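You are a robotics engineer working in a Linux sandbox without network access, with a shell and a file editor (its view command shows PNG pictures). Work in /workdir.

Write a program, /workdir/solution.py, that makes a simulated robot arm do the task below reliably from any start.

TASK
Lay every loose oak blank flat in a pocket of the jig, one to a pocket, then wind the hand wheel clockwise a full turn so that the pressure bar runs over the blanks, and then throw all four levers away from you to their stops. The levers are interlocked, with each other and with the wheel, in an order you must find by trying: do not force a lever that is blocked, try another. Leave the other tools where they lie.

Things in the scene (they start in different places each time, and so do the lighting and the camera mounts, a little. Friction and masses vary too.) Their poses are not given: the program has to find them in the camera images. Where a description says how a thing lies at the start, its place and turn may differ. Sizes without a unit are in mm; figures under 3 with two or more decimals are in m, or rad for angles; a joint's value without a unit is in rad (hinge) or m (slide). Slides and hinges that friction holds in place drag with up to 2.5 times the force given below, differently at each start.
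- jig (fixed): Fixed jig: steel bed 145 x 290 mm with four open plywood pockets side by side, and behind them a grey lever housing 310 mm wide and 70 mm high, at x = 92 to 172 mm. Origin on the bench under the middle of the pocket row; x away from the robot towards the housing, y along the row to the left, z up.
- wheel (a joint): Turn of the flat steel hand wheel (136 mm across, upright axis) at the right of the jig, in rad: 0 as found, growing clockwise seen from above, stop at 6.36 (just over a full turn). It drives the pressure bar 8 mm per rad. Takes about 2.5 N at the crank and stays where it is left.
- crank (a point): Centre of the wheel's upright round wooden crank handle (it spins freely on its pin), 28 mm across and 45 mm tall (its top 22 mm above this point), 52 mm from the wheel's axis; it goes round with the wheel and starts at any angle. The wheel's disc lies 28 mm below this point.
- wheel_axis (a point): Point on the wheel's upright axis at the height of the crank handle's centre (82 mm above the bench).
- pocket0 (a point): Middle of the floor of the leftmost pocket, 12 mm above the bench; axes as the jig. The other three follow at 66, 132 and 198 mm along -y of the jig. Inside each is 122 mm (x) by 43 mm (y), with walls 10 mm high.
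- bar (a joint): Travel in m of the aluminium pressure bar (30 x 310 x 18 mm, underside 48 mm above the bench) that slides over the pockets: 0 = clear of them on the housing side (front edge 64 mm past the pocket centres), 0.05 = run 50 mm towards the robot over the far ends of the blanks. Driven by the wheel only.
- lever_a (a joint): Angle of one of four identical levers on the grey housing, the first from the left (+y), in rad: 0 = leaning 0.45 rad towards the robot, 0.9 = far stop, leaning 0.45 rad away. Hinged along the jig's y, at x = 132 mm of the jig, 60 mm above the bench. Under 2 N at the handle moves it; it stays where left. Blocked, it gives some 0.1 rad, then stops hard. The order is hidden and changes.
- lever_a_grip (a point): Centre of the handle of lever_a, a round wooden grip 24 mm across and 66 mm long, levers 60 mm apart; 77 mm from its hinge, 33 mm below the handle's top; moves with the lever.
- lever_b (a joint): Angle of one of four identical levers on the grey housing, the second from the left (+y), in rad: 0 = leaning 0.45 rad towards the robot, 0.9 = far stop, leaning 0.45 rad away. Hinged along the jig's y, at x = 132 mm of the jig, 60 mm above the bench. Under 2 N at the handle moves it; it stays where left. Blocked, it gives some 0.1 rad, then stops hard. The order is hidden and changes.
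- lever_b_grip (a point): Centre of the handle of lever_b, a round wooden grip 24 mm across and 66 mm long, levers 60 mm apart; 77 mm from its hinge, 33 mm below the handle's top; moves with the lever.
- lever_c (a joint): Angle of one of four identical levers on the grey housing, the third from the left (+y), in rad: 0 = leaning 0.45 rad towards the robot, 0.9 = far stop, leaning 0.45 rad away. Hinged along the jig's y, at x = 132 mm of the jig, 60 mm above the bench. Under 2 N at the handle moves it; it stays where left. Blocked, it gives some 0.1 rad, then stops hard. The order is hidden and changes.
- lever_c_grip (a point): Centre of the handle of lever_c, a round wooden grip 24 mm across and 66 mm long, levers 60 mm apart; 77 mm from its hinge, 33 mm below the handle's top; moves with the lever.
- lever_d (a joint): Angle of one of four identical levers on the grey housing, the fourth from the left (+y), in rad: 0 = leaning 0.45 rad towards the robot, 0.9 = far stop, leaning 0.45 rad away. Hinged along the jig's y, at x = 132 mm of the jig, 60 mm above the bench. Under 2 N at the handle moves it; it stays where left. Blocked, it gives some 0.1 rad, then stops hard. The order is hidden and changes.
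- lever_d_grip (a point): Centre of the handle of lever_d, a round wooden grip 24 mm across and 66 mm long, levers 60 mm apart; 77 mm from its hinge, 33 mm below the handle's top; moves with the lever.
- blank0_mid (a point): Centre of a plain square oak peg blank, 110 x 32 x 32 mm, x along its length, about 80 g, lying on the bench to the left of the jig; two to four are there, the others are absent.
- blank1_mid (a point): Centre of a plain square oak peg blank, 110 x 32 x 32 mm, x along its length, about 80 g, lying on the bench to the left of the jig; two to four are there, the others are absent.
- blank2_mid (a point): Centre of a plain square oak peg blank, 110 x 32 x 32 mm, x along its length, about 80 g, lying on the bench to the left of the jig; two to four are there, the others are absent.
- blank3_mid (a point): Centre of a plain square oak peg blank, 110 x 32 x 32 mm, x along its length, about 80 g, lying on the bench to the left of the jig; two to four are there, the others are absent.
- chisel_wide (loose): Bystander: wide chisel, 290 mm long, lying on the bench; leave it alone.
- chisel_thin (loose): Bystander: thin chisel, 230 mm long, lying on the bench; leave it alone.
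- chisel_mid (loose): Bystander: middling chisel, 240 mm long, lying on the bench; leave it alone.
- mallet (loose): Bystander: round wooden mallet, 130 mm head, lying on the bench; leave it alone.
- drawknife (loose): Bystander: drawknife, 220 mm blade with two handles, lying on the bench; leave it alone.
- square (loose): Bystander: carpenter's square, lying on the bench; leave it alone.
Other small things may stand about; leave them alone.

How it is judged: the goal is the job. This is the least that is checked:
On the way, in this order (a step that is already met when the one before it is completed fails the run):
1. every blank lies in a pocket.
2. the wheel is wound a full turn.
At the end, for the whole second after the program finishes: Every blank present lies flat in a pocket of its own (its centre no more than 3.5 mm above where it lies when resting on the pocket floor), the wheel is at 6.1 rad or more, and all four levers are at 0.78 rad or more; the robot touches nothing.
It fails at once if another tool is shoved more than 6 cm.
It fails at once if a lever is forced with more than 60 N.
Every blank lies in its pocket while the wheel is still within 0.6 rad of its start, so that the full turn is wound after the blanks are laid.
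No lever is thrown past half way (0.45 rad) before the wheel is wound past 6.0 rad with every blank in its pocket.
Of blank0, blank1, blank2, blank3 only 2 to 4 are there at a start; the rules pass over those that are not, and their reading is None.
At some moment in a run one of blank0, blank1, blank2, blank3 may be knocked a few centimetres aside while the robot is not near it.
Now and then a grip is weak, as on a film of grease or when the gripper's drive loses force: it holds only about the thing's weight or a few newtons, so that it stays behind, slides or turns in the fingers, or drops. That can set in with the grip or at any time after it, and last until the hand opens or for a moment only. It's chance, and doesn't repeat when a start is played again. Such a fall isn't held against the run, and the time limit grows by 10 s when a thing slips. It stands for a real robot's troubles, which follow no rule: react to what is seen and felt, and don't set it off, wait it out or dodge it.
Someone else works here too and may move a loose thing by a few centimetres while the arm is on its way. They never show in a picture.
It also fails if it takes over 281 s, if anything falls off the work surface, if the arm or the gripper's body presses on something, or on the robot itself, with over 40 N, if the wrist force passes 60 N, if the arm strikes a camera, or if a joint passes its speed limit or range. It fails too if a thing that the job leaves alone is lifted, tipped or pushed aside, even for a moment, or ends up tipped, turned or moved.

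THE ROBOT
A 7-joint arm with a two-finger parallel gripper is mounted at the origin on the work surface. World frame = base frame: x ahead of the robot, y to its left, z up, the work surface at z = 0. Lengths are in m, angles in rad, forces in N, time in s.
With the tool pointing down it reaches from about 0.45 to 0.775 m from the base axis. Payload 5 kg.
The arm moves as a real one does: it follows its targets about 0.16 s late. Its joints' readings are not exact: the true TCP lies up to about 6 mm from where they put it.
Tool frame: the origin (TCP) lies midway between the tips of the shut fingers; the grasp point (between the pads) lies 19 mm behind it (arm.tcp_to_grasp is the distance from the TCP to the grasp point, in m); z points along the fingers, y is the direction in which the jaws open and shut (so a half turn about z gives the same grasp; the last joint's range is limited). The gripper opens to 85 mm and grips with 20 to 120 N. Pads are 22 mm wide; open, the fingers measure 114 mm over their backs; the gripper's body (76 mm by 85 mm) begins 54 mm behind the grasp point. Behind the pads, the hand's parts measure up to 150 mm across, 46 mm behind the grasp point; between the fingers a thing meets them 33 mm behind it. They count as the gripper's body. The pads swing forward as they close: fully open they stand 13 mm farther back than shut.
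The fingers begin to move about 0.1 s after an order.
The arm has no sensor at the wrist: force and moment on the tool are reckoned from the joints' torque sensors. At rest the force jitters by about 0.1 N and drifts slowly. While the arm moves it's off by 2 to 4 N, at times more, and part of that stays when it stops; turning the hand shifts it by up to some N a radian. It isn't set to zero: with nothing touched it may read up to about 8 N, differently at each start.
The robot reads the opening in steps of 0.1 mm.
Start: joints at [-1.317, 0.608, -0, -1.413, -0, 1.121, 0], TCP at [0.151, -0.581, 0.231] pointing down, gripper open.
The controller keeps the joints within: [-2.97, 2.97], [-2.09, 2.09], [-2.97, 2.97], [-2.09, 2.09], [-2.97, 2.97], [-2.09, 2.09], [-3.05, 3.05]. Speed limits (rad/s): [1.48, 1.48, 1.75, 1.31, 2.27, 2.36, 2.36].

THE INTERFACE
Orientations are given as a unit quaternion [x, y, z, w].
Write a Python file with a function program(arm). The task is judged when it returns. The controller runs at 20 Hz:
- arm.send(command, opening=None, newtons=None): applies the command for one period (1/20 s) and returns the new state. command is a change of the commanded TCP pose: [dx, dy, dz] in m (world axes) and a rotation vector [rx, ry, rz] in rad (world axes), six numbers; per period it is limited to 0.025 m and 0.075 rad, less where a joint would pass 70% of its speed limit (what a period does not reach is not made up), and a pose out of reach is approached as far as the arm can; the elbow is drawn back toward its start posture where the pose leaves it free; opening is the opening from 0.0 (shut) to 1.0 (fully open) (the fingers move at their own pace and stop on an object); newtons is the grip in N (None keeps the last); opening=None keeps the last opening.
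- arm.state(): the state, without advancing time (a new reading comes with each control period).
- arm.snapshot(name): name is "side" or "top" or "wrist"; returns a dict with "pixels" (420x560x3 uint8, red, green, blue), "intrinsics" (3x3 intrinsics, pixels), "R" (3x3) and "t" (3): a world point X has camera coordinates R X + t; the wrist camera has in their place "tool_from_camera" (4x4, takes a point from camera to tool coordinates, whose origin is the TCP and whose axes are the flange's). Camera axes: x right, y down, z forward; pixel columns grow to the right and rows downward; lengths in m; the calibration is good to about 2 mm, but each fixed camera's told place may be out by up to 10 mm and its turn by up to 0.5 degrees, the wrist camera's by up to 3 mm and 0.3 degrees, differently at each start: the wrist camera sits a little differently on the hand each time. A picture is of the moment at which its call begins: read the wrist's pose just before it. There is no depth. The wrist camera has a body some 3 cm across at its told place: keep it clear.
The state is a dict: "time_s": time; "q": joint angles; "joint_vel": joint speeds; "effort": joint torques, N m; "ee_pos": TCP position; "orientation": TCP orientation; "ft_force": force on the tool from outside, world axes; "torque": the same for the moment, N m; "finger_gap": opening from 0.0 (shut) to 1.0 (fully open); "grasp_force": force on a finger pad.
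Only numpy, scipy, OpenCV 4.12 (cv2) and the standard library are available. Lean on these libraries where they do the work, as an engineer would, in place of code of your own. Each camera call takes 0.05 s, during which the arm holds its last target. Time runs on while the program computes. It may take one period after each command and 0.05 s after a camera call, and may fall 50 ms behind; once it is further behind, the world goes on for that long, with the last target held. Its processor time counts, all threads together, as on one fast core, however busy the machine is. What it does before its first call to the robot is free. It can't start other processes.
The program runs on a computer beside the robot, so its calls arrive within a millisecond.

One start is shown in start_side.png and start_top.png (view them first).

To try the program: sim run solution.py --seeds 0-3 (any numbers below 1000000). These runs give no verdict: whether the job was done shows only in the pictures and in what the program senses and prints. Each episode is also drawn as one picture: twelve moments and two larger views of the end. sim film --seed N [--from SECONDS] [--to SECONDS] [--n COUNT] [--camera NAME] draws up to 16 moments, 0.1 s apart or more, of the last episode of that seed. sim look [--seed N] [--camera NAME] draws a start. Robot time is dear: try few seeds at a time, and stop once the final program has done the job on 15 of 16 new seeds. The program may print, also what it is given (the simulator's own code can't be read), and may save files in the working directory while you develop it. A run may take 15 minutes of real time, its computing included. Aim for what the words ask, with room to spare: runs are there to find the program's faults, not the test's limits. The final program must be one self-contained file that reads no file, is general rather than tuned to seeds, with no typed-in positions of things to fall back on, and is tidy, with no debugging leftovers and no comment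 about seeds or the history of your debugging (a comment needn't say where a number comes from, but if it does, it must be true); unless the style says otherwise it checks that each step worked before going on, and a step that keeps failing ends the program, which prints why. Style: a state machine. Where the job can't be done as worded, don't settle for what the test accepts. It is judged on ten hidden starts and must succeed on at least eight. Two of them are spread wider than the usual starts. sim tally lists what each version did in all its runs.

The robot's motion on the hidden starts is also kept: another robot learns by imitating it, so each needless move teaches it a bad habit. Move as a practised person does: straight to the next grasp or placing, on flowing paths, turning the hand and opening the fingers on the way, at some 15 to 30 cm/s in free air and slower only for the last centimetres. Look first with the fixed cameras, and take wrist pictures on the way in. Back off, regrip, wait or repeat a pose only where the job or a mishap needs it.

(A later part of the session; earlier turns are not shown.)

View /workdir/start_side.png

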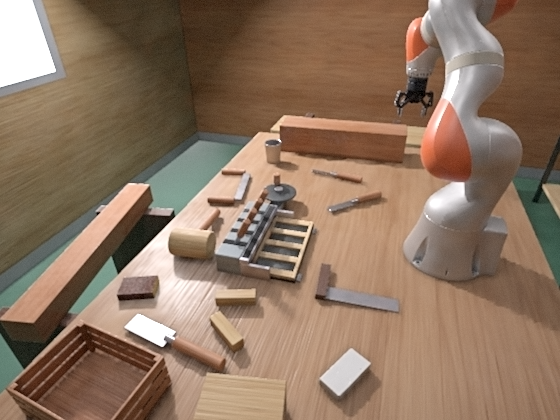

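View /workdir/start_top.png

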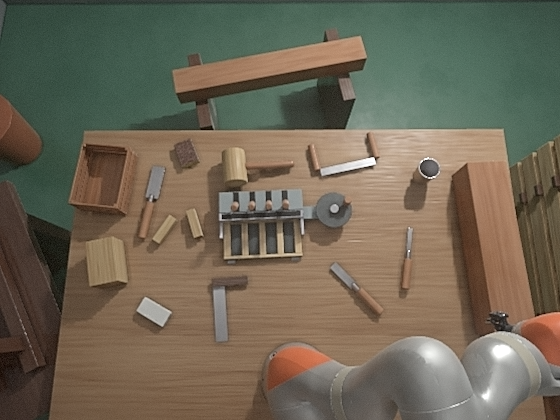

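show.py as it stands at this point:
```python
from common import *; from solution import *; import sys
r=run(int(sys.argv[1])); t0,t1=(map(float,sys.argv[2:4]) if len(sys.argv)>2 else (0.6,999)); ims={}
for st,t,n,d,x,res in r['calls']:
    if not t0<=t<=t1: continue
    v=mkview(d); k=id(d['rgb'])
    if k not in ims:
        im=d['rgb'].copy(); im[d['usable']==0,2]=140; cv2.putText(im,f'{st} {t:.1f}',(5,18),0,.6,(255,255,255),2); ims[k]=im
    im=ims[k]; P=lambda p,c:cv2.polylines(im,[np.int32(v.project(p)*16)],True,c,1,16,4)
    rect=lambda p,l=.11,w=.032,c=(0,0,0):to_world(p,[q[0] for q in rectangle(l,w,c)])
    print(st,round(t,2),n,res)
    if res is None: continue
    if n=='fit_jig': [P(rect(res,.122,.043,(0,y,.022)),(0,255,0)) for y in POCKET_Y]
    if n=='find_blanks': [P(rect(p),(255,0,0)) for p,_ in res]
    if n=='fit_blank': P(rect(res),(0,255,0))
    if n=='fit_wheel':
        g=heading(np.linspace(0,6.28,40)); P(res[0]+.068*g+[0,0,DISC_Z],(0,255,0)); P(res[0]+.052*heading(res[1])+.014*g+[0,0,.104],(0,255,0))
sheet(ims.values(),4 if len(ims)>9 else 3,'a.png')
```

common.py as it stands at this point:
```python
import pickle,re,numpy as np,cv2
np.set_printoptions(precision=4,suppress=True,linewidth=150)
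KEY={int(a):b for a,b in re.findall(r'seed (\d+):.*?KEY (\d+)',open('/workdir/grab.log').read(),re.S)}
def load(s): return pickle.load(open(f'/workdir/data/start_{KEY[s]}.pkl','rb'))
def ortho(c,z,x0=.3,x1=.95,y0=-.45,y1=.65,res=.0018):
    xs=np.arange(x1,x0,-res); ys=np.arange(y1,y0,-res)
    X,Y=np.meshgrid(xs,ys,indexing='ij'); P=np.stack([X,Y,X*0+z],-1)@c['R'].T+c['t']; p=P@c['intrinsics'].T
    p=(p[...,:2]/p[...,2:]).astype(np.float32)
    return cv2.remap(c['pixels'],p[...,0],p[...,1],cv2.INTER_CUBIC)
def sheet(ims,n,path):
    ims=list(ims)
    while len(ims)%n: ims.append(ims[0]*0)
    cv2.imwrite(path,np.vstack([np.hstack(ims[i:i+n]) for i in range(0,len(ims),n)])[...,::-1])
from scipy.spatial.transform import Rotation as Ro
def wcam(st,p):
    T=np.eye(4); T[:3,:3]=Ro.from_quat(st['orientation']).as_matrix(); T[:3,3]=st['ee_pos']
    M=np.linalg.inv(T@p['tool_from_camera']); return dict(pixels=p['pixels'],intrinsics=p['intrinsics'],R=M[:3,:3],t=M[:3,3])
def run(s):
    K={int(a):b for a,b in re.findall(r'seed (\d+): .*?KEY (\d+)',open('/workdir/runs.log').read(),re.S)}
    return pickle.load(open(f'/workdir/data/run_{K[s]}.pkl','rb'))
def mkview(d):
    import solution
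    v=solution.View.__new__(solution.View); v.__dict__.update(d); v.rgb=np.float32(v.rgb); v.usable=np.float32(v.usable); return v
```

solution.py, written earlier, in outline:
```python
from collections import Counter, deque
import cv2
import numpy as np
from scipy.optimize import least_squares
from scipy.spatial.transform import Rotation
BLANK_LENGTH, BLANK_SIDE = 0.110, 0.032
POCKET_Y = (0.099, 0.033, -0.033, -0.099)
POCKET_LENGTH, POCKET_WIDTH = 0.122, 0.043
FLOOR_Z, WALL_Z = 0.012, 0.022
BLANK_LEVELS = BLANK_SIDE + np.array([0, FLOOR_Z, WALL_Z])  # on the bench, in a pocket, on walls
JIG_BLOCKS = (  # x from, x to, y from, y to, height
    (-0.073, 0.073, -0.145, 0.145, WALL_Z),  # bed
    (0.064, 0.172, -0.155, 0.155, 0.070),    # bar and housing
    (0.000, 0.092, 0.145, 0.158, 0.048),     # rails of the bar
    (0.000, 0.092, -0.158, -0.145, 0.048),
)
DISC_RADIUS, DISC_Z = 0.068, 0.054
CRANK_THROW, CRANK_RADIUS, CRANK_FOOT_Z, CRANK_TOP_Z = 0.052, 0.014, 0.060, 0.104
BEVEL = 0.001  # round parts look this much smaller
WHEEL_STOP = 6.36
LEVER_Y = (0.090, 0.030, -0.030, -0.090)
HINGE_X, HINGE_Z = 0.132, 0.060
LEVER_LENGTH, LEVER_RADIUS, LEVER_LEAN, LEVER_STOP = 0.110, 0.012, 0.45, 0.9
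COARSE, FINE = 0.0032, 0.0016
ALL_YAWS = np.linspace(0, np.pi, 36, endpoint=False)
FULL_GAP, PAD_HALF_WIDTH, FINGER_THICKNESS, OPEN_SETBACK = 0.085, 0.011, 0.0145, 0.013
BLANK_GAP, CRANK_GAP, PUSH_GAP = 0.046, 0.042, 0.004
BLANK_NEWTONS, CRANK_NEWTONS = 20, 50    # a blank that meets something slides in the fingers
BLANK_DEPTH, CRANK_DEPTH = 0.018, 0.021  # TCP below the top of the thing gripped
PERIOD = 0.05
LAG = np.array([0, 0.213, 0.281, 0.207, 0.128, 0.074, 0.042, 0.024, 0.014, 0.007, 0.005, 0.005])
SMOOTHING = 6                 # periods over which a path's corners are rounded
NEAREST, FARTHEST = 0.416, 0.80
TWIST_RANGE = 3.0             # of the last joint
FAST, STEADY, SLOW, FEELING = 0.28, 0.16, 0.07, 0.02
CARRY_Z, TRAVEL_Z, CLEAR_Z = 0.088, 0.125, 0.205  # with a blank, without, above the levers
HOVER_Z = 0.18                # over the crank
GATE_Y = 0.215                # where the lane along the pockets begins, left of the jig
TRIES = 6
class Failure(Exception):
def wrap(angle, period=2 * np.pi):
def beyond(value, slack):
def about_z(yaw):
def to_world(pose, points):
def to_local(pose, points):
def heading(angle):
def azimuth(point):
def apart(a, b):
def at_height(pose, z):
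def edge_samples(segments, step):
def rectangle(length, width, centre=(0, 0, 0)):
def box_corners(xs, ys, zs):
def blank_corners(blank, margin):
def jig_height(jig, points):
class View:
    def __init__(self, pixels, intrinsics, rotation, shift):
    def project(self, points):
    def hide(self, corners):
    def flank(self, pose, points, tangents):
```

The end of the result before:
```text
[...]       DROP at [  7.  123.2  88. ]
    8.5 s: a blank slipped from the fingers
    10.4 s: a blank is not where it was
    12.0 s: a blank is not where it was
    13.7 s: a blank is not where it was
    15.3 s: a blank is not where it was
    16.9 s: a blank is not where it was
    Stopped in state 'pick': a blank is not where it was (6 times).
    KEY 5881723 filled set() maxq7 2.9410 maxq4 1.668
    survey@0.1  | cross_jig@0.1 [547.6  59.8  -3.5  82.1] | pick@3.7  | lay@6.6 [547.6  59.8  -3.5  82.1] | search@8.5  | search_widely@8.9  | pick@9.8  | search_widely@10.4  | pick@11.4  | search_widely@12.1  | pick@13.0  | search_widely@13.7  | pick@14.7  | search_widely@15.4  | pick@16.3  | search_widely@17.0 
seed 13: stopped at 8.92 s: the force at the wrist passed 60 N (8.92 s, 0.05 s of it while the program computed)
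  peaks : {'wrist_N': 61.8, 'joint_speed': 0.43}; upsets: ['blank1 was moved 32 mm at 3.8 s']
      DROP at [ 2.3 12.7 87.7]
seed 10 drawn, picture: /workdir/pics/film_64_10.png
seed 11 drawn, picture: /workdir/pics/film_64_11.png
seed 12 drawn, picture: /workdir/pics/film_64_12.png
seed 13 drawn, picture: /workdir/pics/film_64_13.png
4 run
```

```bash
cd /workdir; python3 show.py 10 20 24; mv a.png c.png; python3 show.py 11 26.5 29.5; mv a.png d.png; python3 show.py 12 8 10.6; mv a.png e.png; python3 show.py 11 8.5 10.7; python3 -c "
import cv2,numpy as np
cv2.imwrite('a.png',np.vstack([cv2.imread(x+'.png') for x in 'cdea']))"; sim film --seed 13 --from 8.3 --to 8.92 --n 6 --camera wrist; ls -t pics | head -3
```

View /workdir/a.png

```text
search 20.9 find_blanks []
search 20.9 find_blanks []
search 20.9 find_blanks []
search_widely 21.65 find_blanks [(array([0.4261, 0.0717, 0.0299, 0.1745]), 0.9448845386505127), (array([ 0.446 , -0.0734,  0.0299,  0.0873]), 0.6858605742454529)]
search_widely 21.65 find_blanks [(array([0.4232, 0.0696, 0.0419, 0.1745]), 0.9109570980072021), (array([ 0.4425, -0.0705,  0.0419,  0.0873]), 0.7265124917030334)]
search_widely 21.73 find_blanks [(array([ 0.4406, -0.0674,  0.0519,  0.0873]), 0.7106263637542725), (array([0.4219, 0.0677, 0.0519, 0.1745]), 0.6817243099212646)]
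search_widely 21.73 fit_blank [0.4248 0.0708 0.0299 0.1646]
search 27.08 find_blanks []
search 27.08 find_blanks []
search 27.08 find_blanks []
search_widely 27.83 find_blanks [(array([ 0.4495, -0.0287,  0.0327,  0.0873]), 0.7577046155929565)]
search_widely 27.83 find_blanks [(array([ 0.4481, -0.0321,  0.0447,  0.0873]), 0.7647627592086792)]
search_widely 27.92 find_blanks [(array([ 0.4513, -0.0318,  0.0547,  0.0873]), 0.8951946496963501), (array([ 0.4587, -0.1522,  0.0547,  0.    ]), 0.6829262375831604)]
search_widely 27.92 fit_blank [ 0.4474 -0.0352  0.0653  0.0766]
pick 28.62 find_blanks [(array([ 0.4421, -0.0293,  0.0653,  0.0873]), 0.7310769557952881)]
pick 28.62 fit_blank [ 0.4477 -0.0304  0.048   0.0771]
pick 29.12 find_blanks []
search 8.9 find_blanks []
search 8.9 find_blanks []
search 8.9 find_blanks []
search_widely 9.65 find_blanks []
search_widely 9.7 find_blanks [(array([0.5431, 0.0788, 0.0405, 2.8798]), 0.6427481174468994)]
search_widely 9.7 find_blanks [(array([0.5415, 0.0793, 0.0505, 2.8798]), 0.6521115899085999)]
search_widely 9.75 fit_blank [0.5423 0.081  0.0526 2.857 ]
pick 10.45 find_blanks []
search 8.96 find_blanks []
search 8.96 find_blanks []
search 8.96 find_blanks []
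search_widely 9.71 find_blanks []
search_widely 9.71 find_blanks [(array([0.4286, 0.071 , 0.0463, 0.7854]), 0.6803877353668213)]
search_widely 9.79 find_blanks [(array([0.4274, 0.0676, 0.0563, 0.7854]), 0.8038142323493958)]
search_widely 9.79 fit_blank [0.4258 0.0633 0.0658 0.7968]
pick 10.59 find_blanks []
picture: /workdir/pics/part_1_13.png
part_1_13.png
film_64_13.png
film_64_12.png
```

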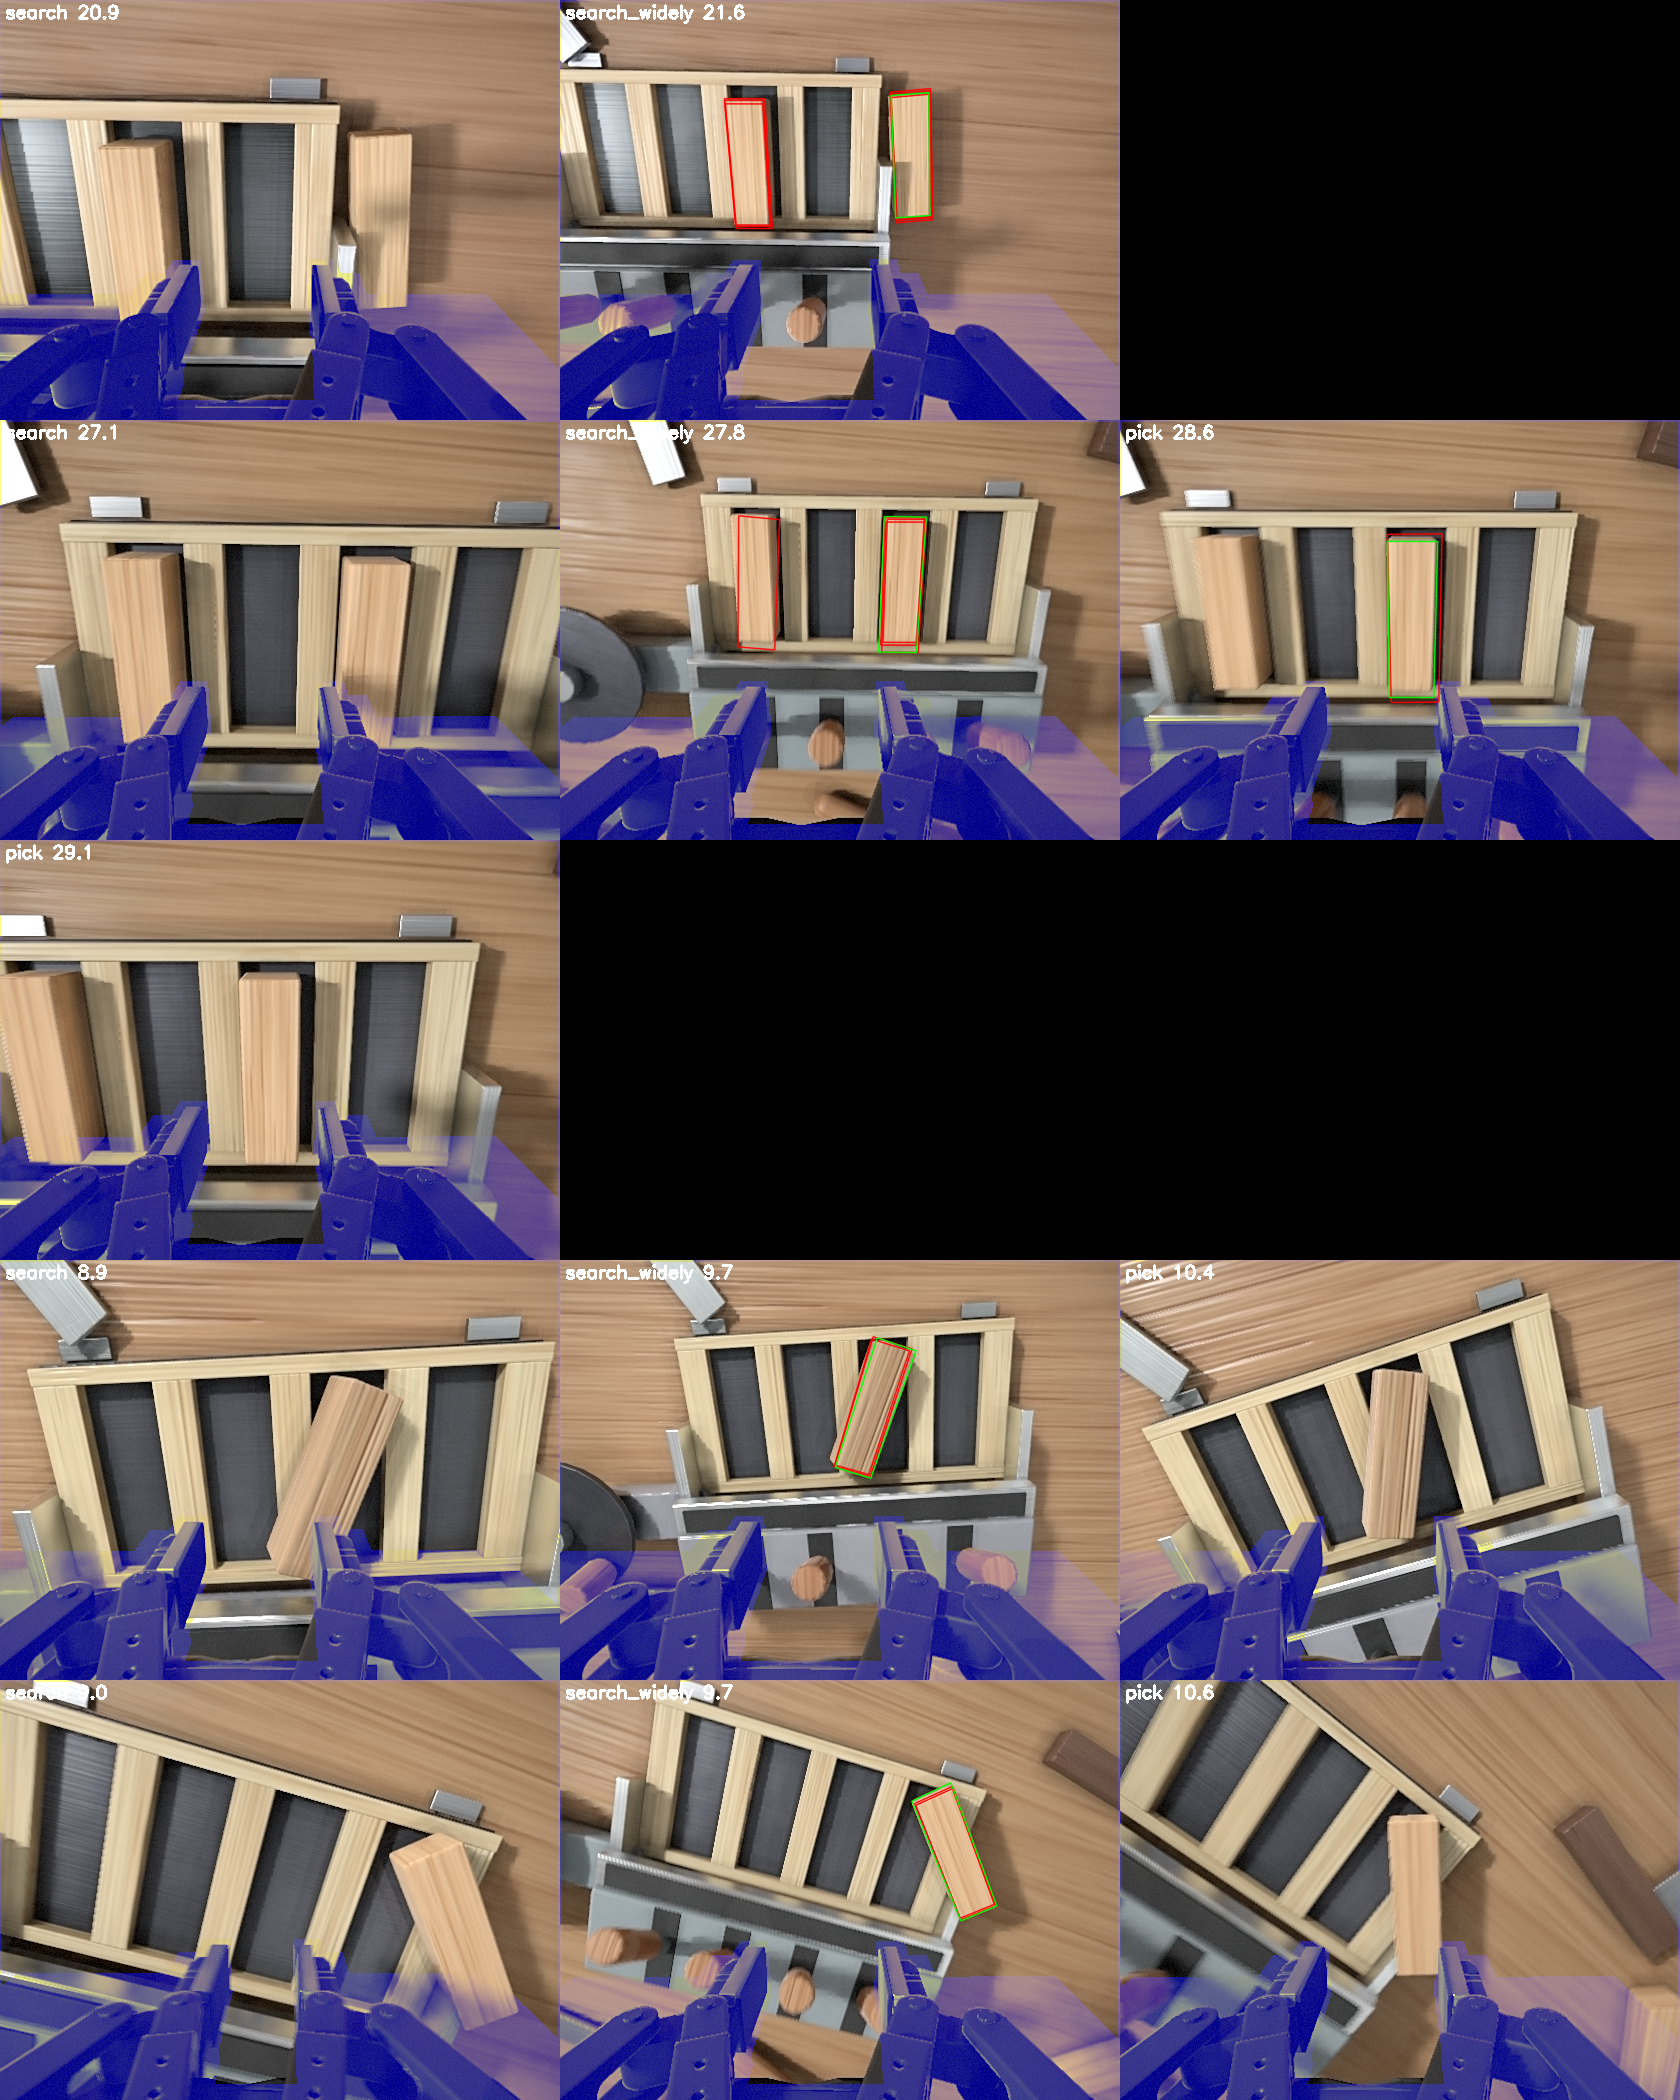

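View /workdir/pics/part_1_13.png

View /workdir/pics/film_64_13.png

```bash
cd /workdir; for s in 5 6 8 10 11 12; do python3 -c "
from common import *
pickle.dump(run($s),open('data/keep_$s.pkl','wb'))"; done
cat > t10.py <<'E'
from common import *; from solution import *
ims=[]
for s,t0 in((10,21.65),(12,9.65),(11,9.71),(11,28.62),(12,10.45),(11,29.12)):
    r=run(s); d=[c[3] for c in r['calls'] if abs(c[1]-t0)<.02][0]; v=mkview(d); im=cv2.resize(d['rgb'],None,fx=1.6,fy=1.6,interpolation=2)
    for x0,x1,y0,y1,h in JIG_BLOCKS: cv2.polylines(im,[np.int32(16*1.6*v.project(to_world(r['jig'],[[x0,y0,h],[x0,y1,h],[x1,y1,h],[x1,y0,h]])))],True,(0,255,0),1,16,4)
    ims.append(im[:560])
sheet(ims,2,'a.png')
E
python3 t10.py
```

View /workdir/a.png

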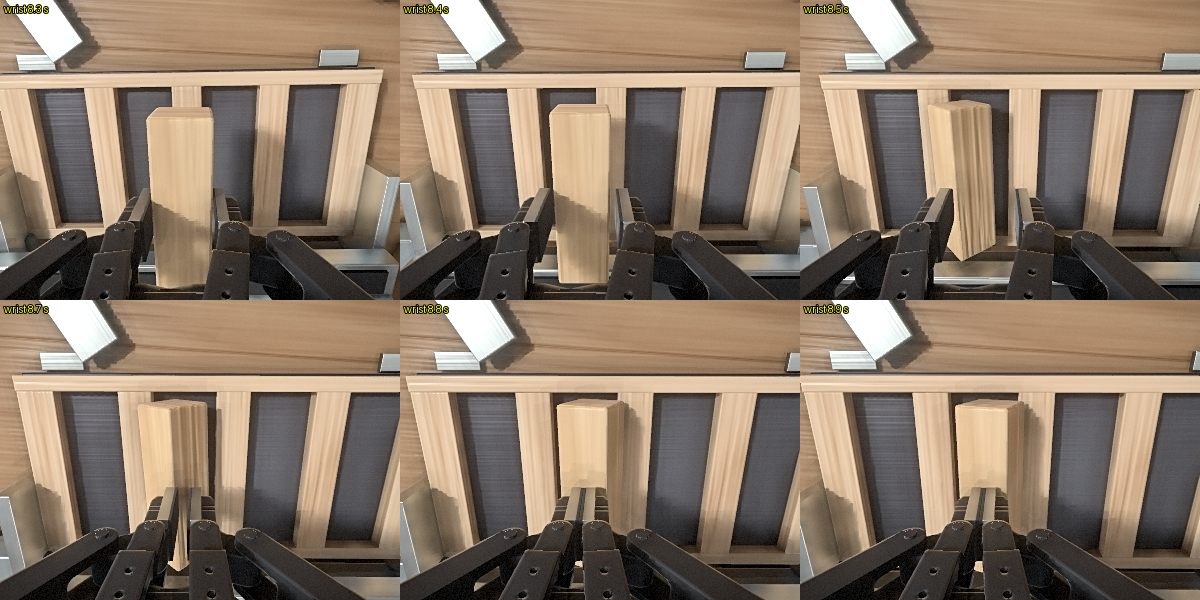

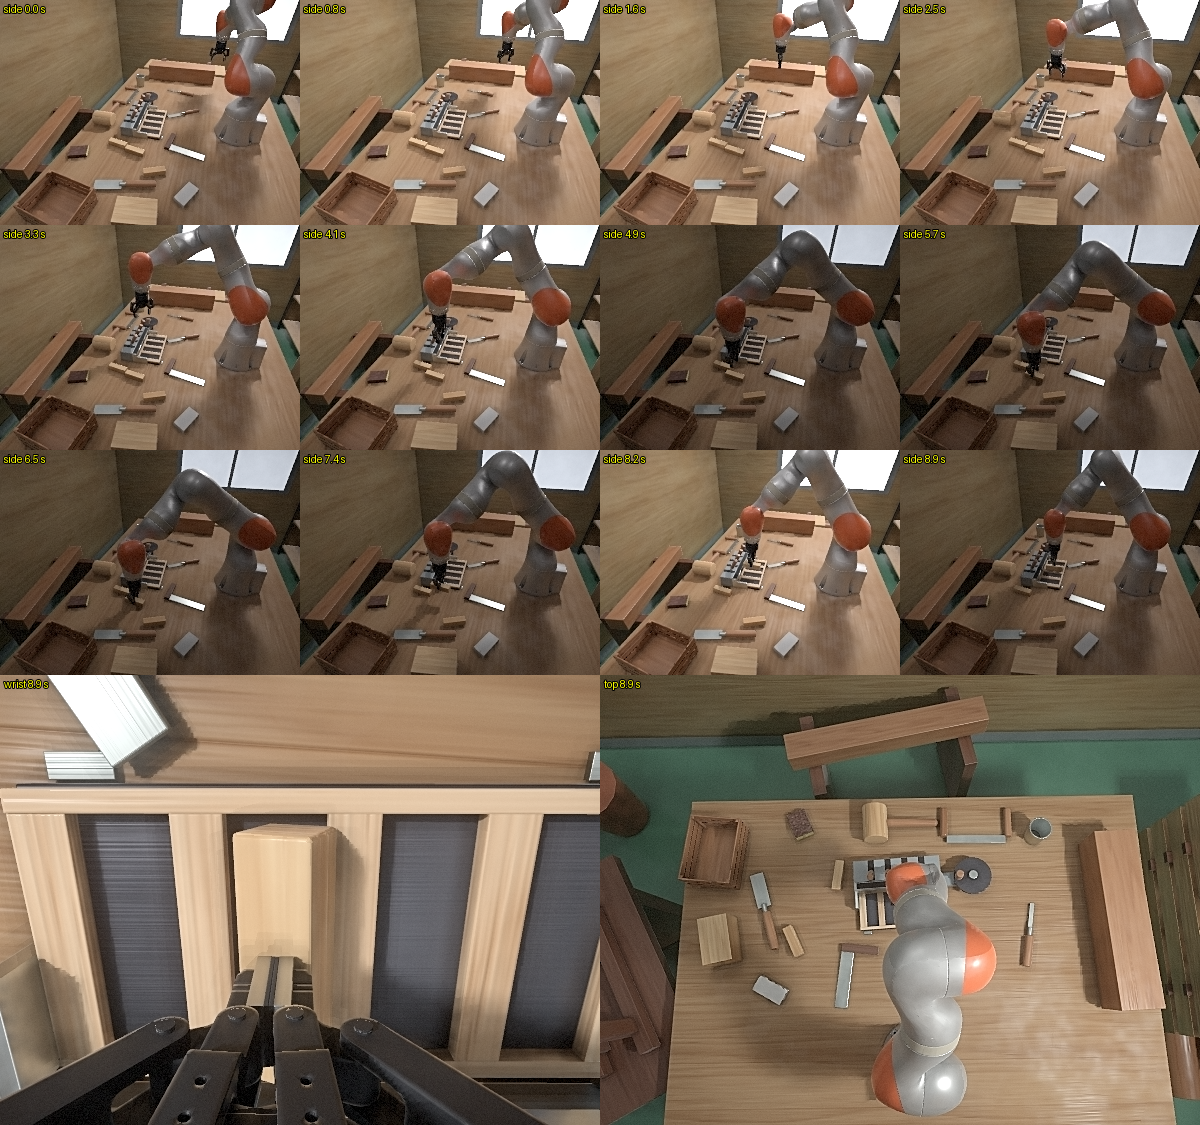

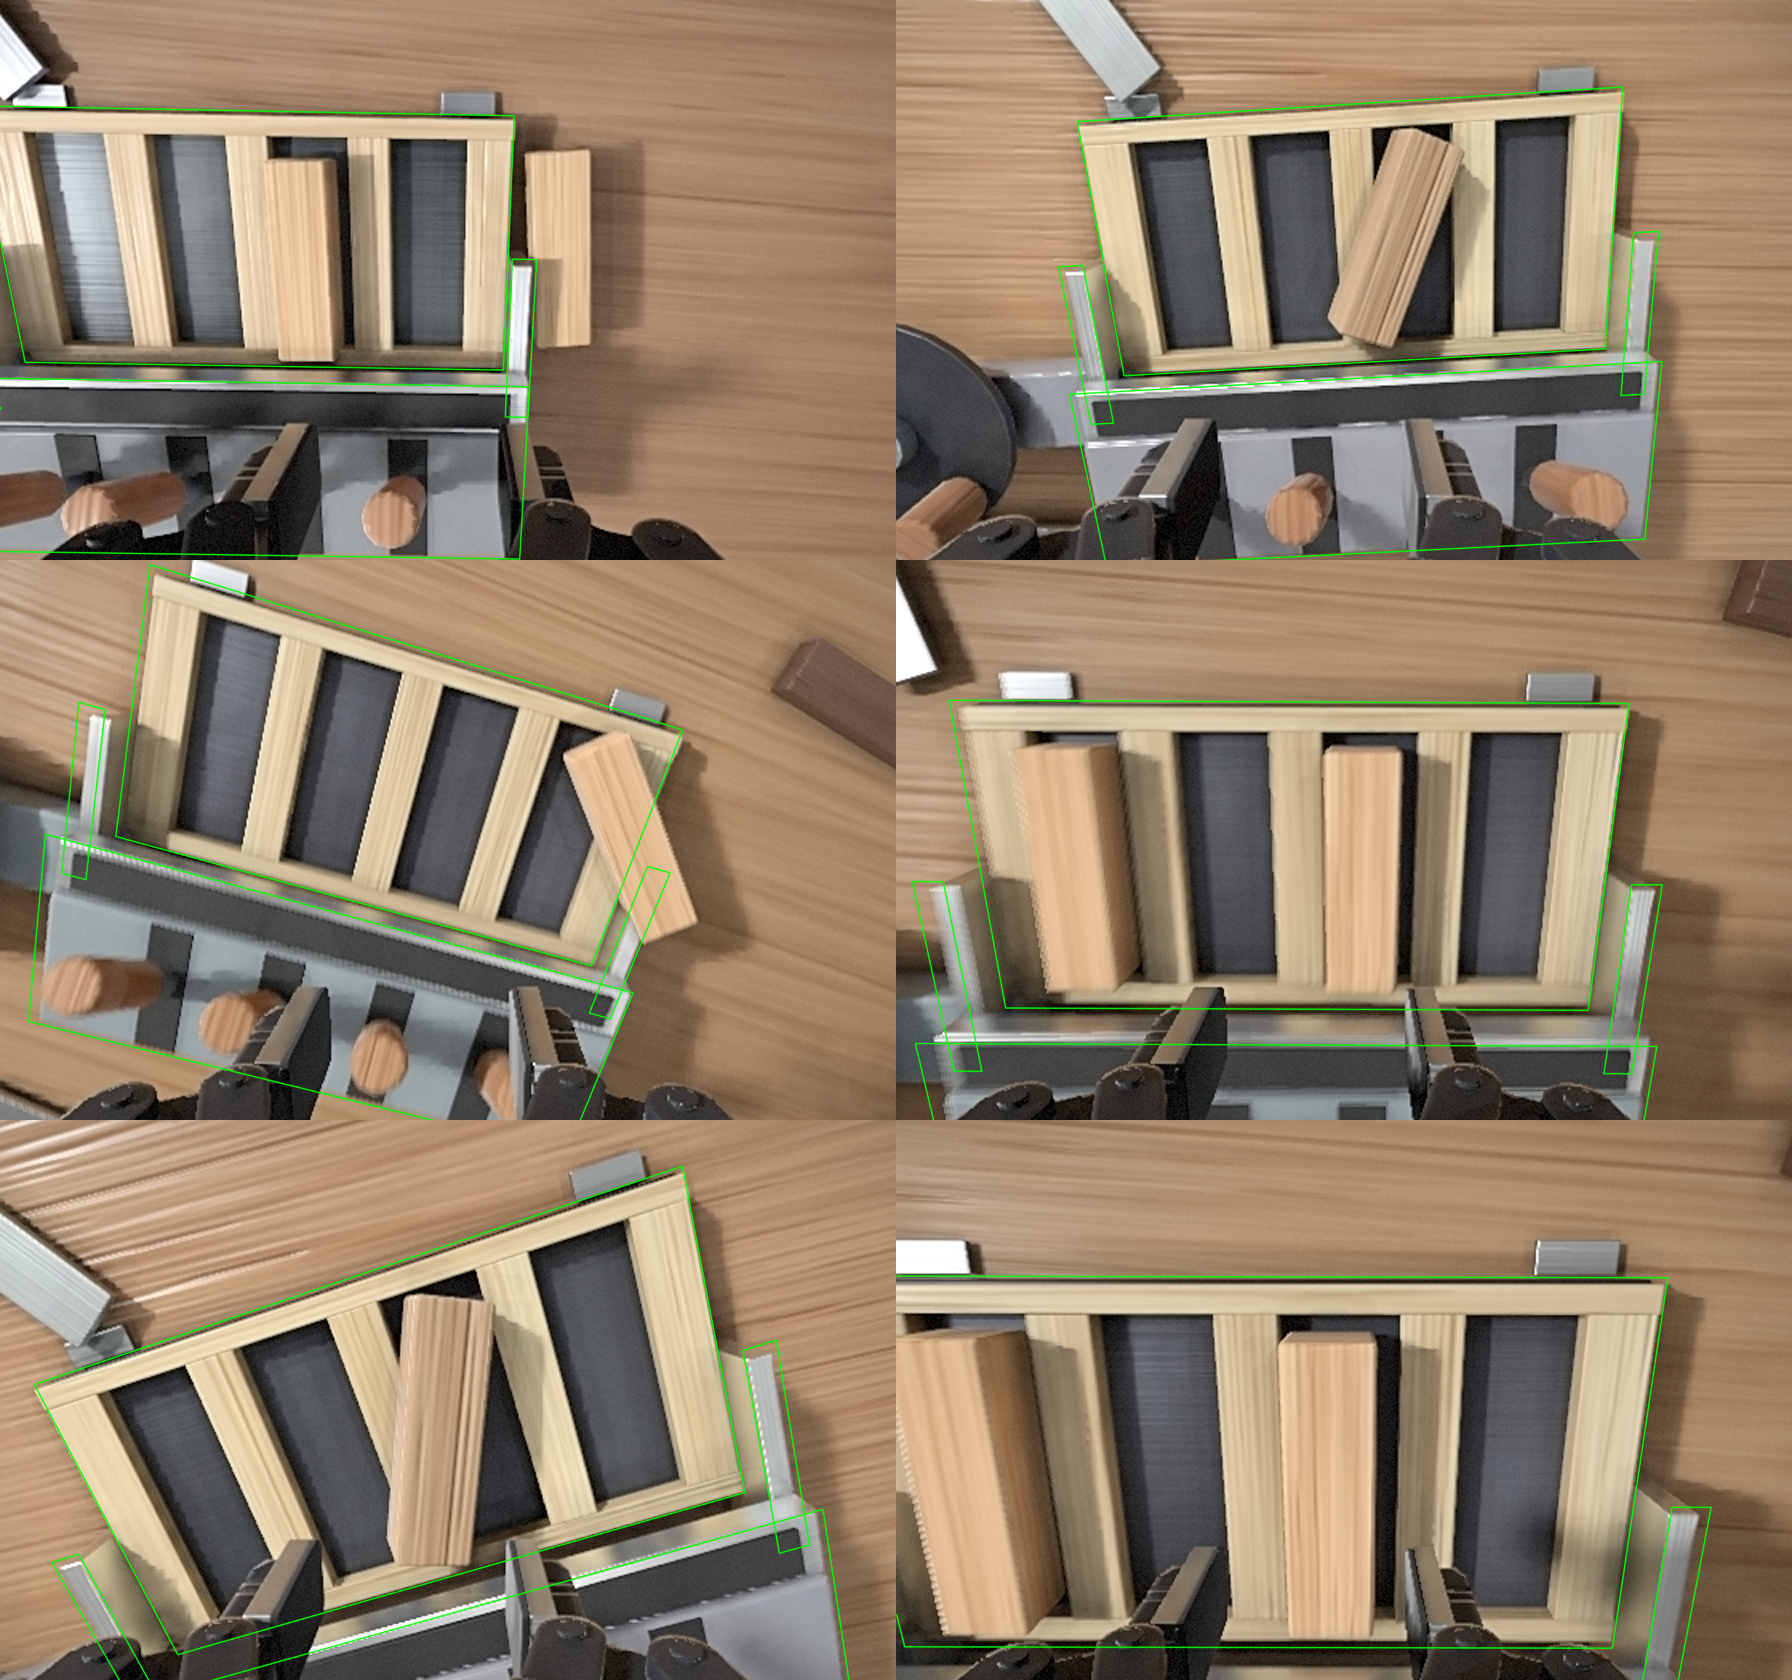

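```bash
cd /workdir; cat > t11.py <<'E'
from common import *; import solution as S; from solution import *
np.set_printoptions(precision=0)
O=S.oakness
def red(rgb): return np.log((rgb[...,0]+5)/(rgb[...,1]+5))
for s in(5,6,10,11,12):
    r=pickle.load(open(f'data/keep_{s}.pkl','rb')); J=r['jig']; seen=set(); ref=None; print('seed',s)
    for st,t,n,d,x,res in r['calls']:
        v=mkview(d)
        if n=='fit_blank' and st=='pick' and res is not None and to_local(J,res[:3])[1]>.19: ref=np.median(red(patch(v,res,np.linspace(-.04,.04,15),(-.008,0,.008))))
        if id(d['rgb']) in seen or st not in('inspect','search','search_widely','pick') or v.eye[2]>1 or to_local(J,v.eye)[1]>.17 or ref is None or (s==12 and t>12.2) or(s==11 and t>31): continue
        seen.add(id(d['rgb'])); c=np.r_[to_world(J,[0,to_local(J,v.eye)[1],0]),0]; out=f'{st[:8]:8} {t:5.1f}'
        for f in(O,lambda q:np.log(q[...,0]+q[...,1]+20)-5*np.minimum(np.abs(red(q)-ref),.15),lambda q:.6*np.log(q[...,0]+q[...,1]+20)-7*np.minimum(np.hypot(red(q)-ref,np.float32(.02)),.15)):
            S.oakness=f
            m=distinct([k for z in (.032,.044,.054,.066) for k in match_blanks(v,at_height(c,z+J[2]),.17,FINE,ALL_YAWS,.5)])
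            out+=' | '+f"{' '.join('y%.0f z%.0f %.2f,'%(*to_local(J,p[:3])[1:]*1000,sc) for p,sc in m[:3]):46}"
        print(out)
E
python3 t11.py
```

```text
seed 5
inspect   11.6 | y-95 z54 0.76,                                 | y-95 z54 0.77, y-5 z32 0.50,                   | y-95 z54 0.73, y-5 z32 0.55,                  
inspect   21.5 | y-30 z44 0.88,                                 | y-30 z44 0.89,                                 | y-30 z44 0.88,                                
inspect   32.5 | y35 z44 0.90,                                  | y35 z44 0.91,                                  | y35 z44 0.89, y120 z44 0.50,                  
inspect   40.8 | y101 z44 0.83,                                 | y101 z44 0.88,                                 | y101 z44 0.87,                                
search    41.8 | y-31 z44 0.89, y33 z44 0.78, y99 z44 0.78,     | y-31 z44 0.88, y99 z44 0.82, y33 z44 0.78,     | y-31 z44 0.84, y33 z44 0.77, y99 z44 0.72,    
search    42.6 | y32 z44 0.82, y-96 z54 0.77, y67 z54 0.58,     | y32 z44 0.84, y-96 z54 0.83, y67 z54 0.63,     | y-96 z54 0.77, y32 z44 0.75, y67 z54 0.54,    
pick      43.0 | y-96 z44 0.82, y-29 z32 0.51,                  | y-96 z44 0.84, y-29 z32 0.51,                  | y-96 z44 0.78,                                
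pick      43.4 | y-98 z44 0.76, y-29 z32 0.55,                  | y-98 z54 0.78, y-29 z32 0.55,                  | y-98 z54 0.74, y-29 z32 0.51,                 
search    45.4 | y-98 z44 0.78, y-32 z44 0.53,                  | y-95 z44 0.79, y-32 z44 0.52,                  | y-95 z44 0.76,                                
pick      45.8 | y-97 z44 0.81, y33 z44 0.77, y-33 z44 0.60,    | y-97 z44 0.84, y33 z44 0.79, y-33 z44 0.60,    | y-95 z44 0.79, y33 z44 0.70, y-33 z44 0.58,   
pick      46.1 | y-97 z54 0.83, y-33 z44 0.57,                  | y-97 z54 0.84, y-33 z44 0.57,                  | y-97 z54 0.81, y-33 z44 0.54,                 
inspect   50.0 | y-101 z66 0.68,                                | y-100 z44 0.70, y-29 z32 0.56,                 | y-100 z44 0.65, y-29 z32 0.52,                
search    51.5 | y99 z44 0.62, y36 z44 0.60,                    | y99 z44 0.60, y40 z54 0.58,                    | y99 z44 0.59, y40 z54 0.54,                   
search    52.4 | y100 z32 0.88, y-27 z66 0.74, y32 z32 0.70,    | y100 z32 0.89, y-25 z66 0.77, y35 z44 0.72,    | y101 z54 0.85, y-25 z66 0.71, y41 z66 0.67,   
seed 6
inspect    9.8 | y-31 z44 0.97,                                 | y-31 z44 0.97,                                 | y-31 z44 0.96,                                
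inspect   18.0 | y34 z44 0.97,                                  | y34 z44 0.97,                                  | y34 z44 0.97,                                 
inspect   27.9 | y99 z44 0.97,                                  | y99 z44 0.97,                                  | y99 z44 0.96,                                 
search    28.9 | y-33 z44 0.98, y104 z44 0.91, y36 z32 0.79,    | y-33 z44 0.98, y104 z44 0.95, y36 z32 0.76,    | y-33 z44 0.97, y104 z44 0.92, y32 z44 0.71,   
pick      29.4 | y-32 z44 0.98, y111 z32 0.66, y35 z32 0.52,    | y-32 z44 0.97, y111 z32 0.67, y35 z32 0.51,    | y-32 z44 0.97, y111 z32 0.60,                 
pick      29.7 | y-32 z44 0.97,                                 | y-32 z44 0.97,                                 | y-32 z44 0.96,                                
inspect   33.7 | y-31 z44 0.96,                                 | y-31 z44 0.97,                                 | y-31 z44 0.96,                                
search    35.0 | y-40 z32 0.76, y36 z44 0.66, y103 z44 0.60,    | y-40 z32 0.84, y36 z44 0.68, y103 z44 0.60,    | y-38 z32 0.70, y36 z44 0.65, y103 z44 0.58,   
search    35.9 | y104 z44 0.96, y35 z44 0.87, y-38 z32 0.79,    | y104 z44 0.97, y34 z44 0.91, y-38 z32 0.89,    | y104 z44 0.94, y34 z44 0.86, y-32 z44 0.83,   
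seed 10
search     8.5 | y56 z66 0.53, y99 z32 0.51, y30 z66 0.51,      | y99 z32 0.53, y57 z66 0.51,                    | y135 z32 0.58, y56 z66 0.56,                  
search_w   9.2 | y206 z44 0.94, y100 z32 0.59, y135 z66 0.54,   | y206 z44 0.95, y100 z32 0.61, y37 z32 0.58,    | y206 z44 0.94,                                
pick      10.2 | y209 z32 0.93,                                 | y209 z32 0.94,                                 | y209 z32 0.93,                                
pick      10.6 | y209 z32 0.93, y127 z66 0.51,                  | y209 z32 0.94, y127 z66 0.51,                  | y209 z32 0.93,                                
inspect   15.3 | y35 z44 0.92,                                  | y35 z44 0.95,                                  | y35 z44 0.94,                                 
search    20.9 | y-15 z32 0.52,                                 |                                                |                                               
search_w  21.6 | y174 z32 0.96, y32 z44 0.73, y100 z32 0.55,    | y174 z32 0.96, y32 z44 0.90, y100 z32 0.55,    | y174 z32 0.96, y32 z44 0.90,                  
seed 11
search     9.0 | y-60 z66 0.72,                                 | y-60 z66 0.60,                                 |                                               
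search_w   9.7 | y128 z66 0.78, y36 z32 0.53, y-28 z32 0.53,    | y128 z66 0.95, y-33 z32 0.53, y36 z32 0.51,    | y128 z66 0.94,                                
pick      10.6 | y130 z54 0.66,                                 | y130 z54 0.80,                                 | y130 z54 0.79,                                
search_w  11.4 | y134 z54 0.75, y25 z32 0.65,                   | y133 z54 0.95, y25 z32 0.64,                   | y133 z54 0.94, y25 z32 0.51,                  
pick      12.1 | y131 z54 0.77,                                 | y131 z54 0.94,                                 | y131 z54 0.94,                                
pick      12.5 | y131 z54 0.75, y59 z66 0.60,                   | y131 z54 0.93, y59 z66 0.62,                   | y131 z54 0.94, y59 z66 0.59,                  
inspect   17.3 | y-96 z44 0.91,                                 | y-96 z44 0.93,                                 | y-96 z44 0.92,                                
search    27.1 | y-34 z66 0.56, y83 z32 0.54,                   | y30 z32 0.59, y-34 z66 0.57,                   | y30 z32 0.56,                                 
search_w  27.8 | y28 z66 0.92, y-91 z54 0.68, y-30 z32 0.56,    | y30 z44 0.95, y-97 z44 0.94, y-29 z32 0.51,    | y30 z44 0.95, y-95 z44 0.95,                  
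pick      28.6 | y32 z44 0.84, y-85 z54 0.65, y99 z54 0.51,     | y-93 z44 0.94, y32 z32 0.91, y99 z54 0.50,     | y-93 z44 0.94, y31 z32 0.88,                  
pick      29.1 | y29 z32 0.55,                                  | y31 z44 0.93,                                  | y31 z44 0.92,                                 
search_w  30.1 | y34 z54 0.76, y-91 z54 0.67,                   | y-96 z44 0.94, y32 z44 0.93, y101 z66 0.53,    | y-95 z44 0.95, y32 z44 0.90,                  
pick      30.9 | y32 z44 0.68, y-92 z44 0.66, y119 z66 0.51,    | y-93 z44 0.95, y30 z32 0.93,                   | y-93 z44 0.95, y32 z44 0.92,                  
seed 12
search     8.9 | y-17 z66 0.55, y124 z32 0.53, y15 z66 0.52,    | y15 z66 0.66,                                  | y15 z66 0.66,                                 
search_w   9.7 | y20 z44 0.64, y98 z32 0.57, y-121 z54 0.55,    | y19 z54 0.82, y97 z32 0.51,                    | y18 z66 0.80,                                 
pick      10.4 | y21 z66 0.56,                                  | y21 z54 0.84,                                  | y22 z66 0.85,                                 
search_w  11.3 | y19 z44 0.67,                                  | y20 z54 0.87, y98 z32 0.51,                    | y21 z54 0.89, y81 z54 0.50,                   
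pick      12.1 | y22 z66 0.54, y97 z32 0.54,                    | y22 z66 0.81, y97 z32 0.57,                    | y24 z66 0.85,
```

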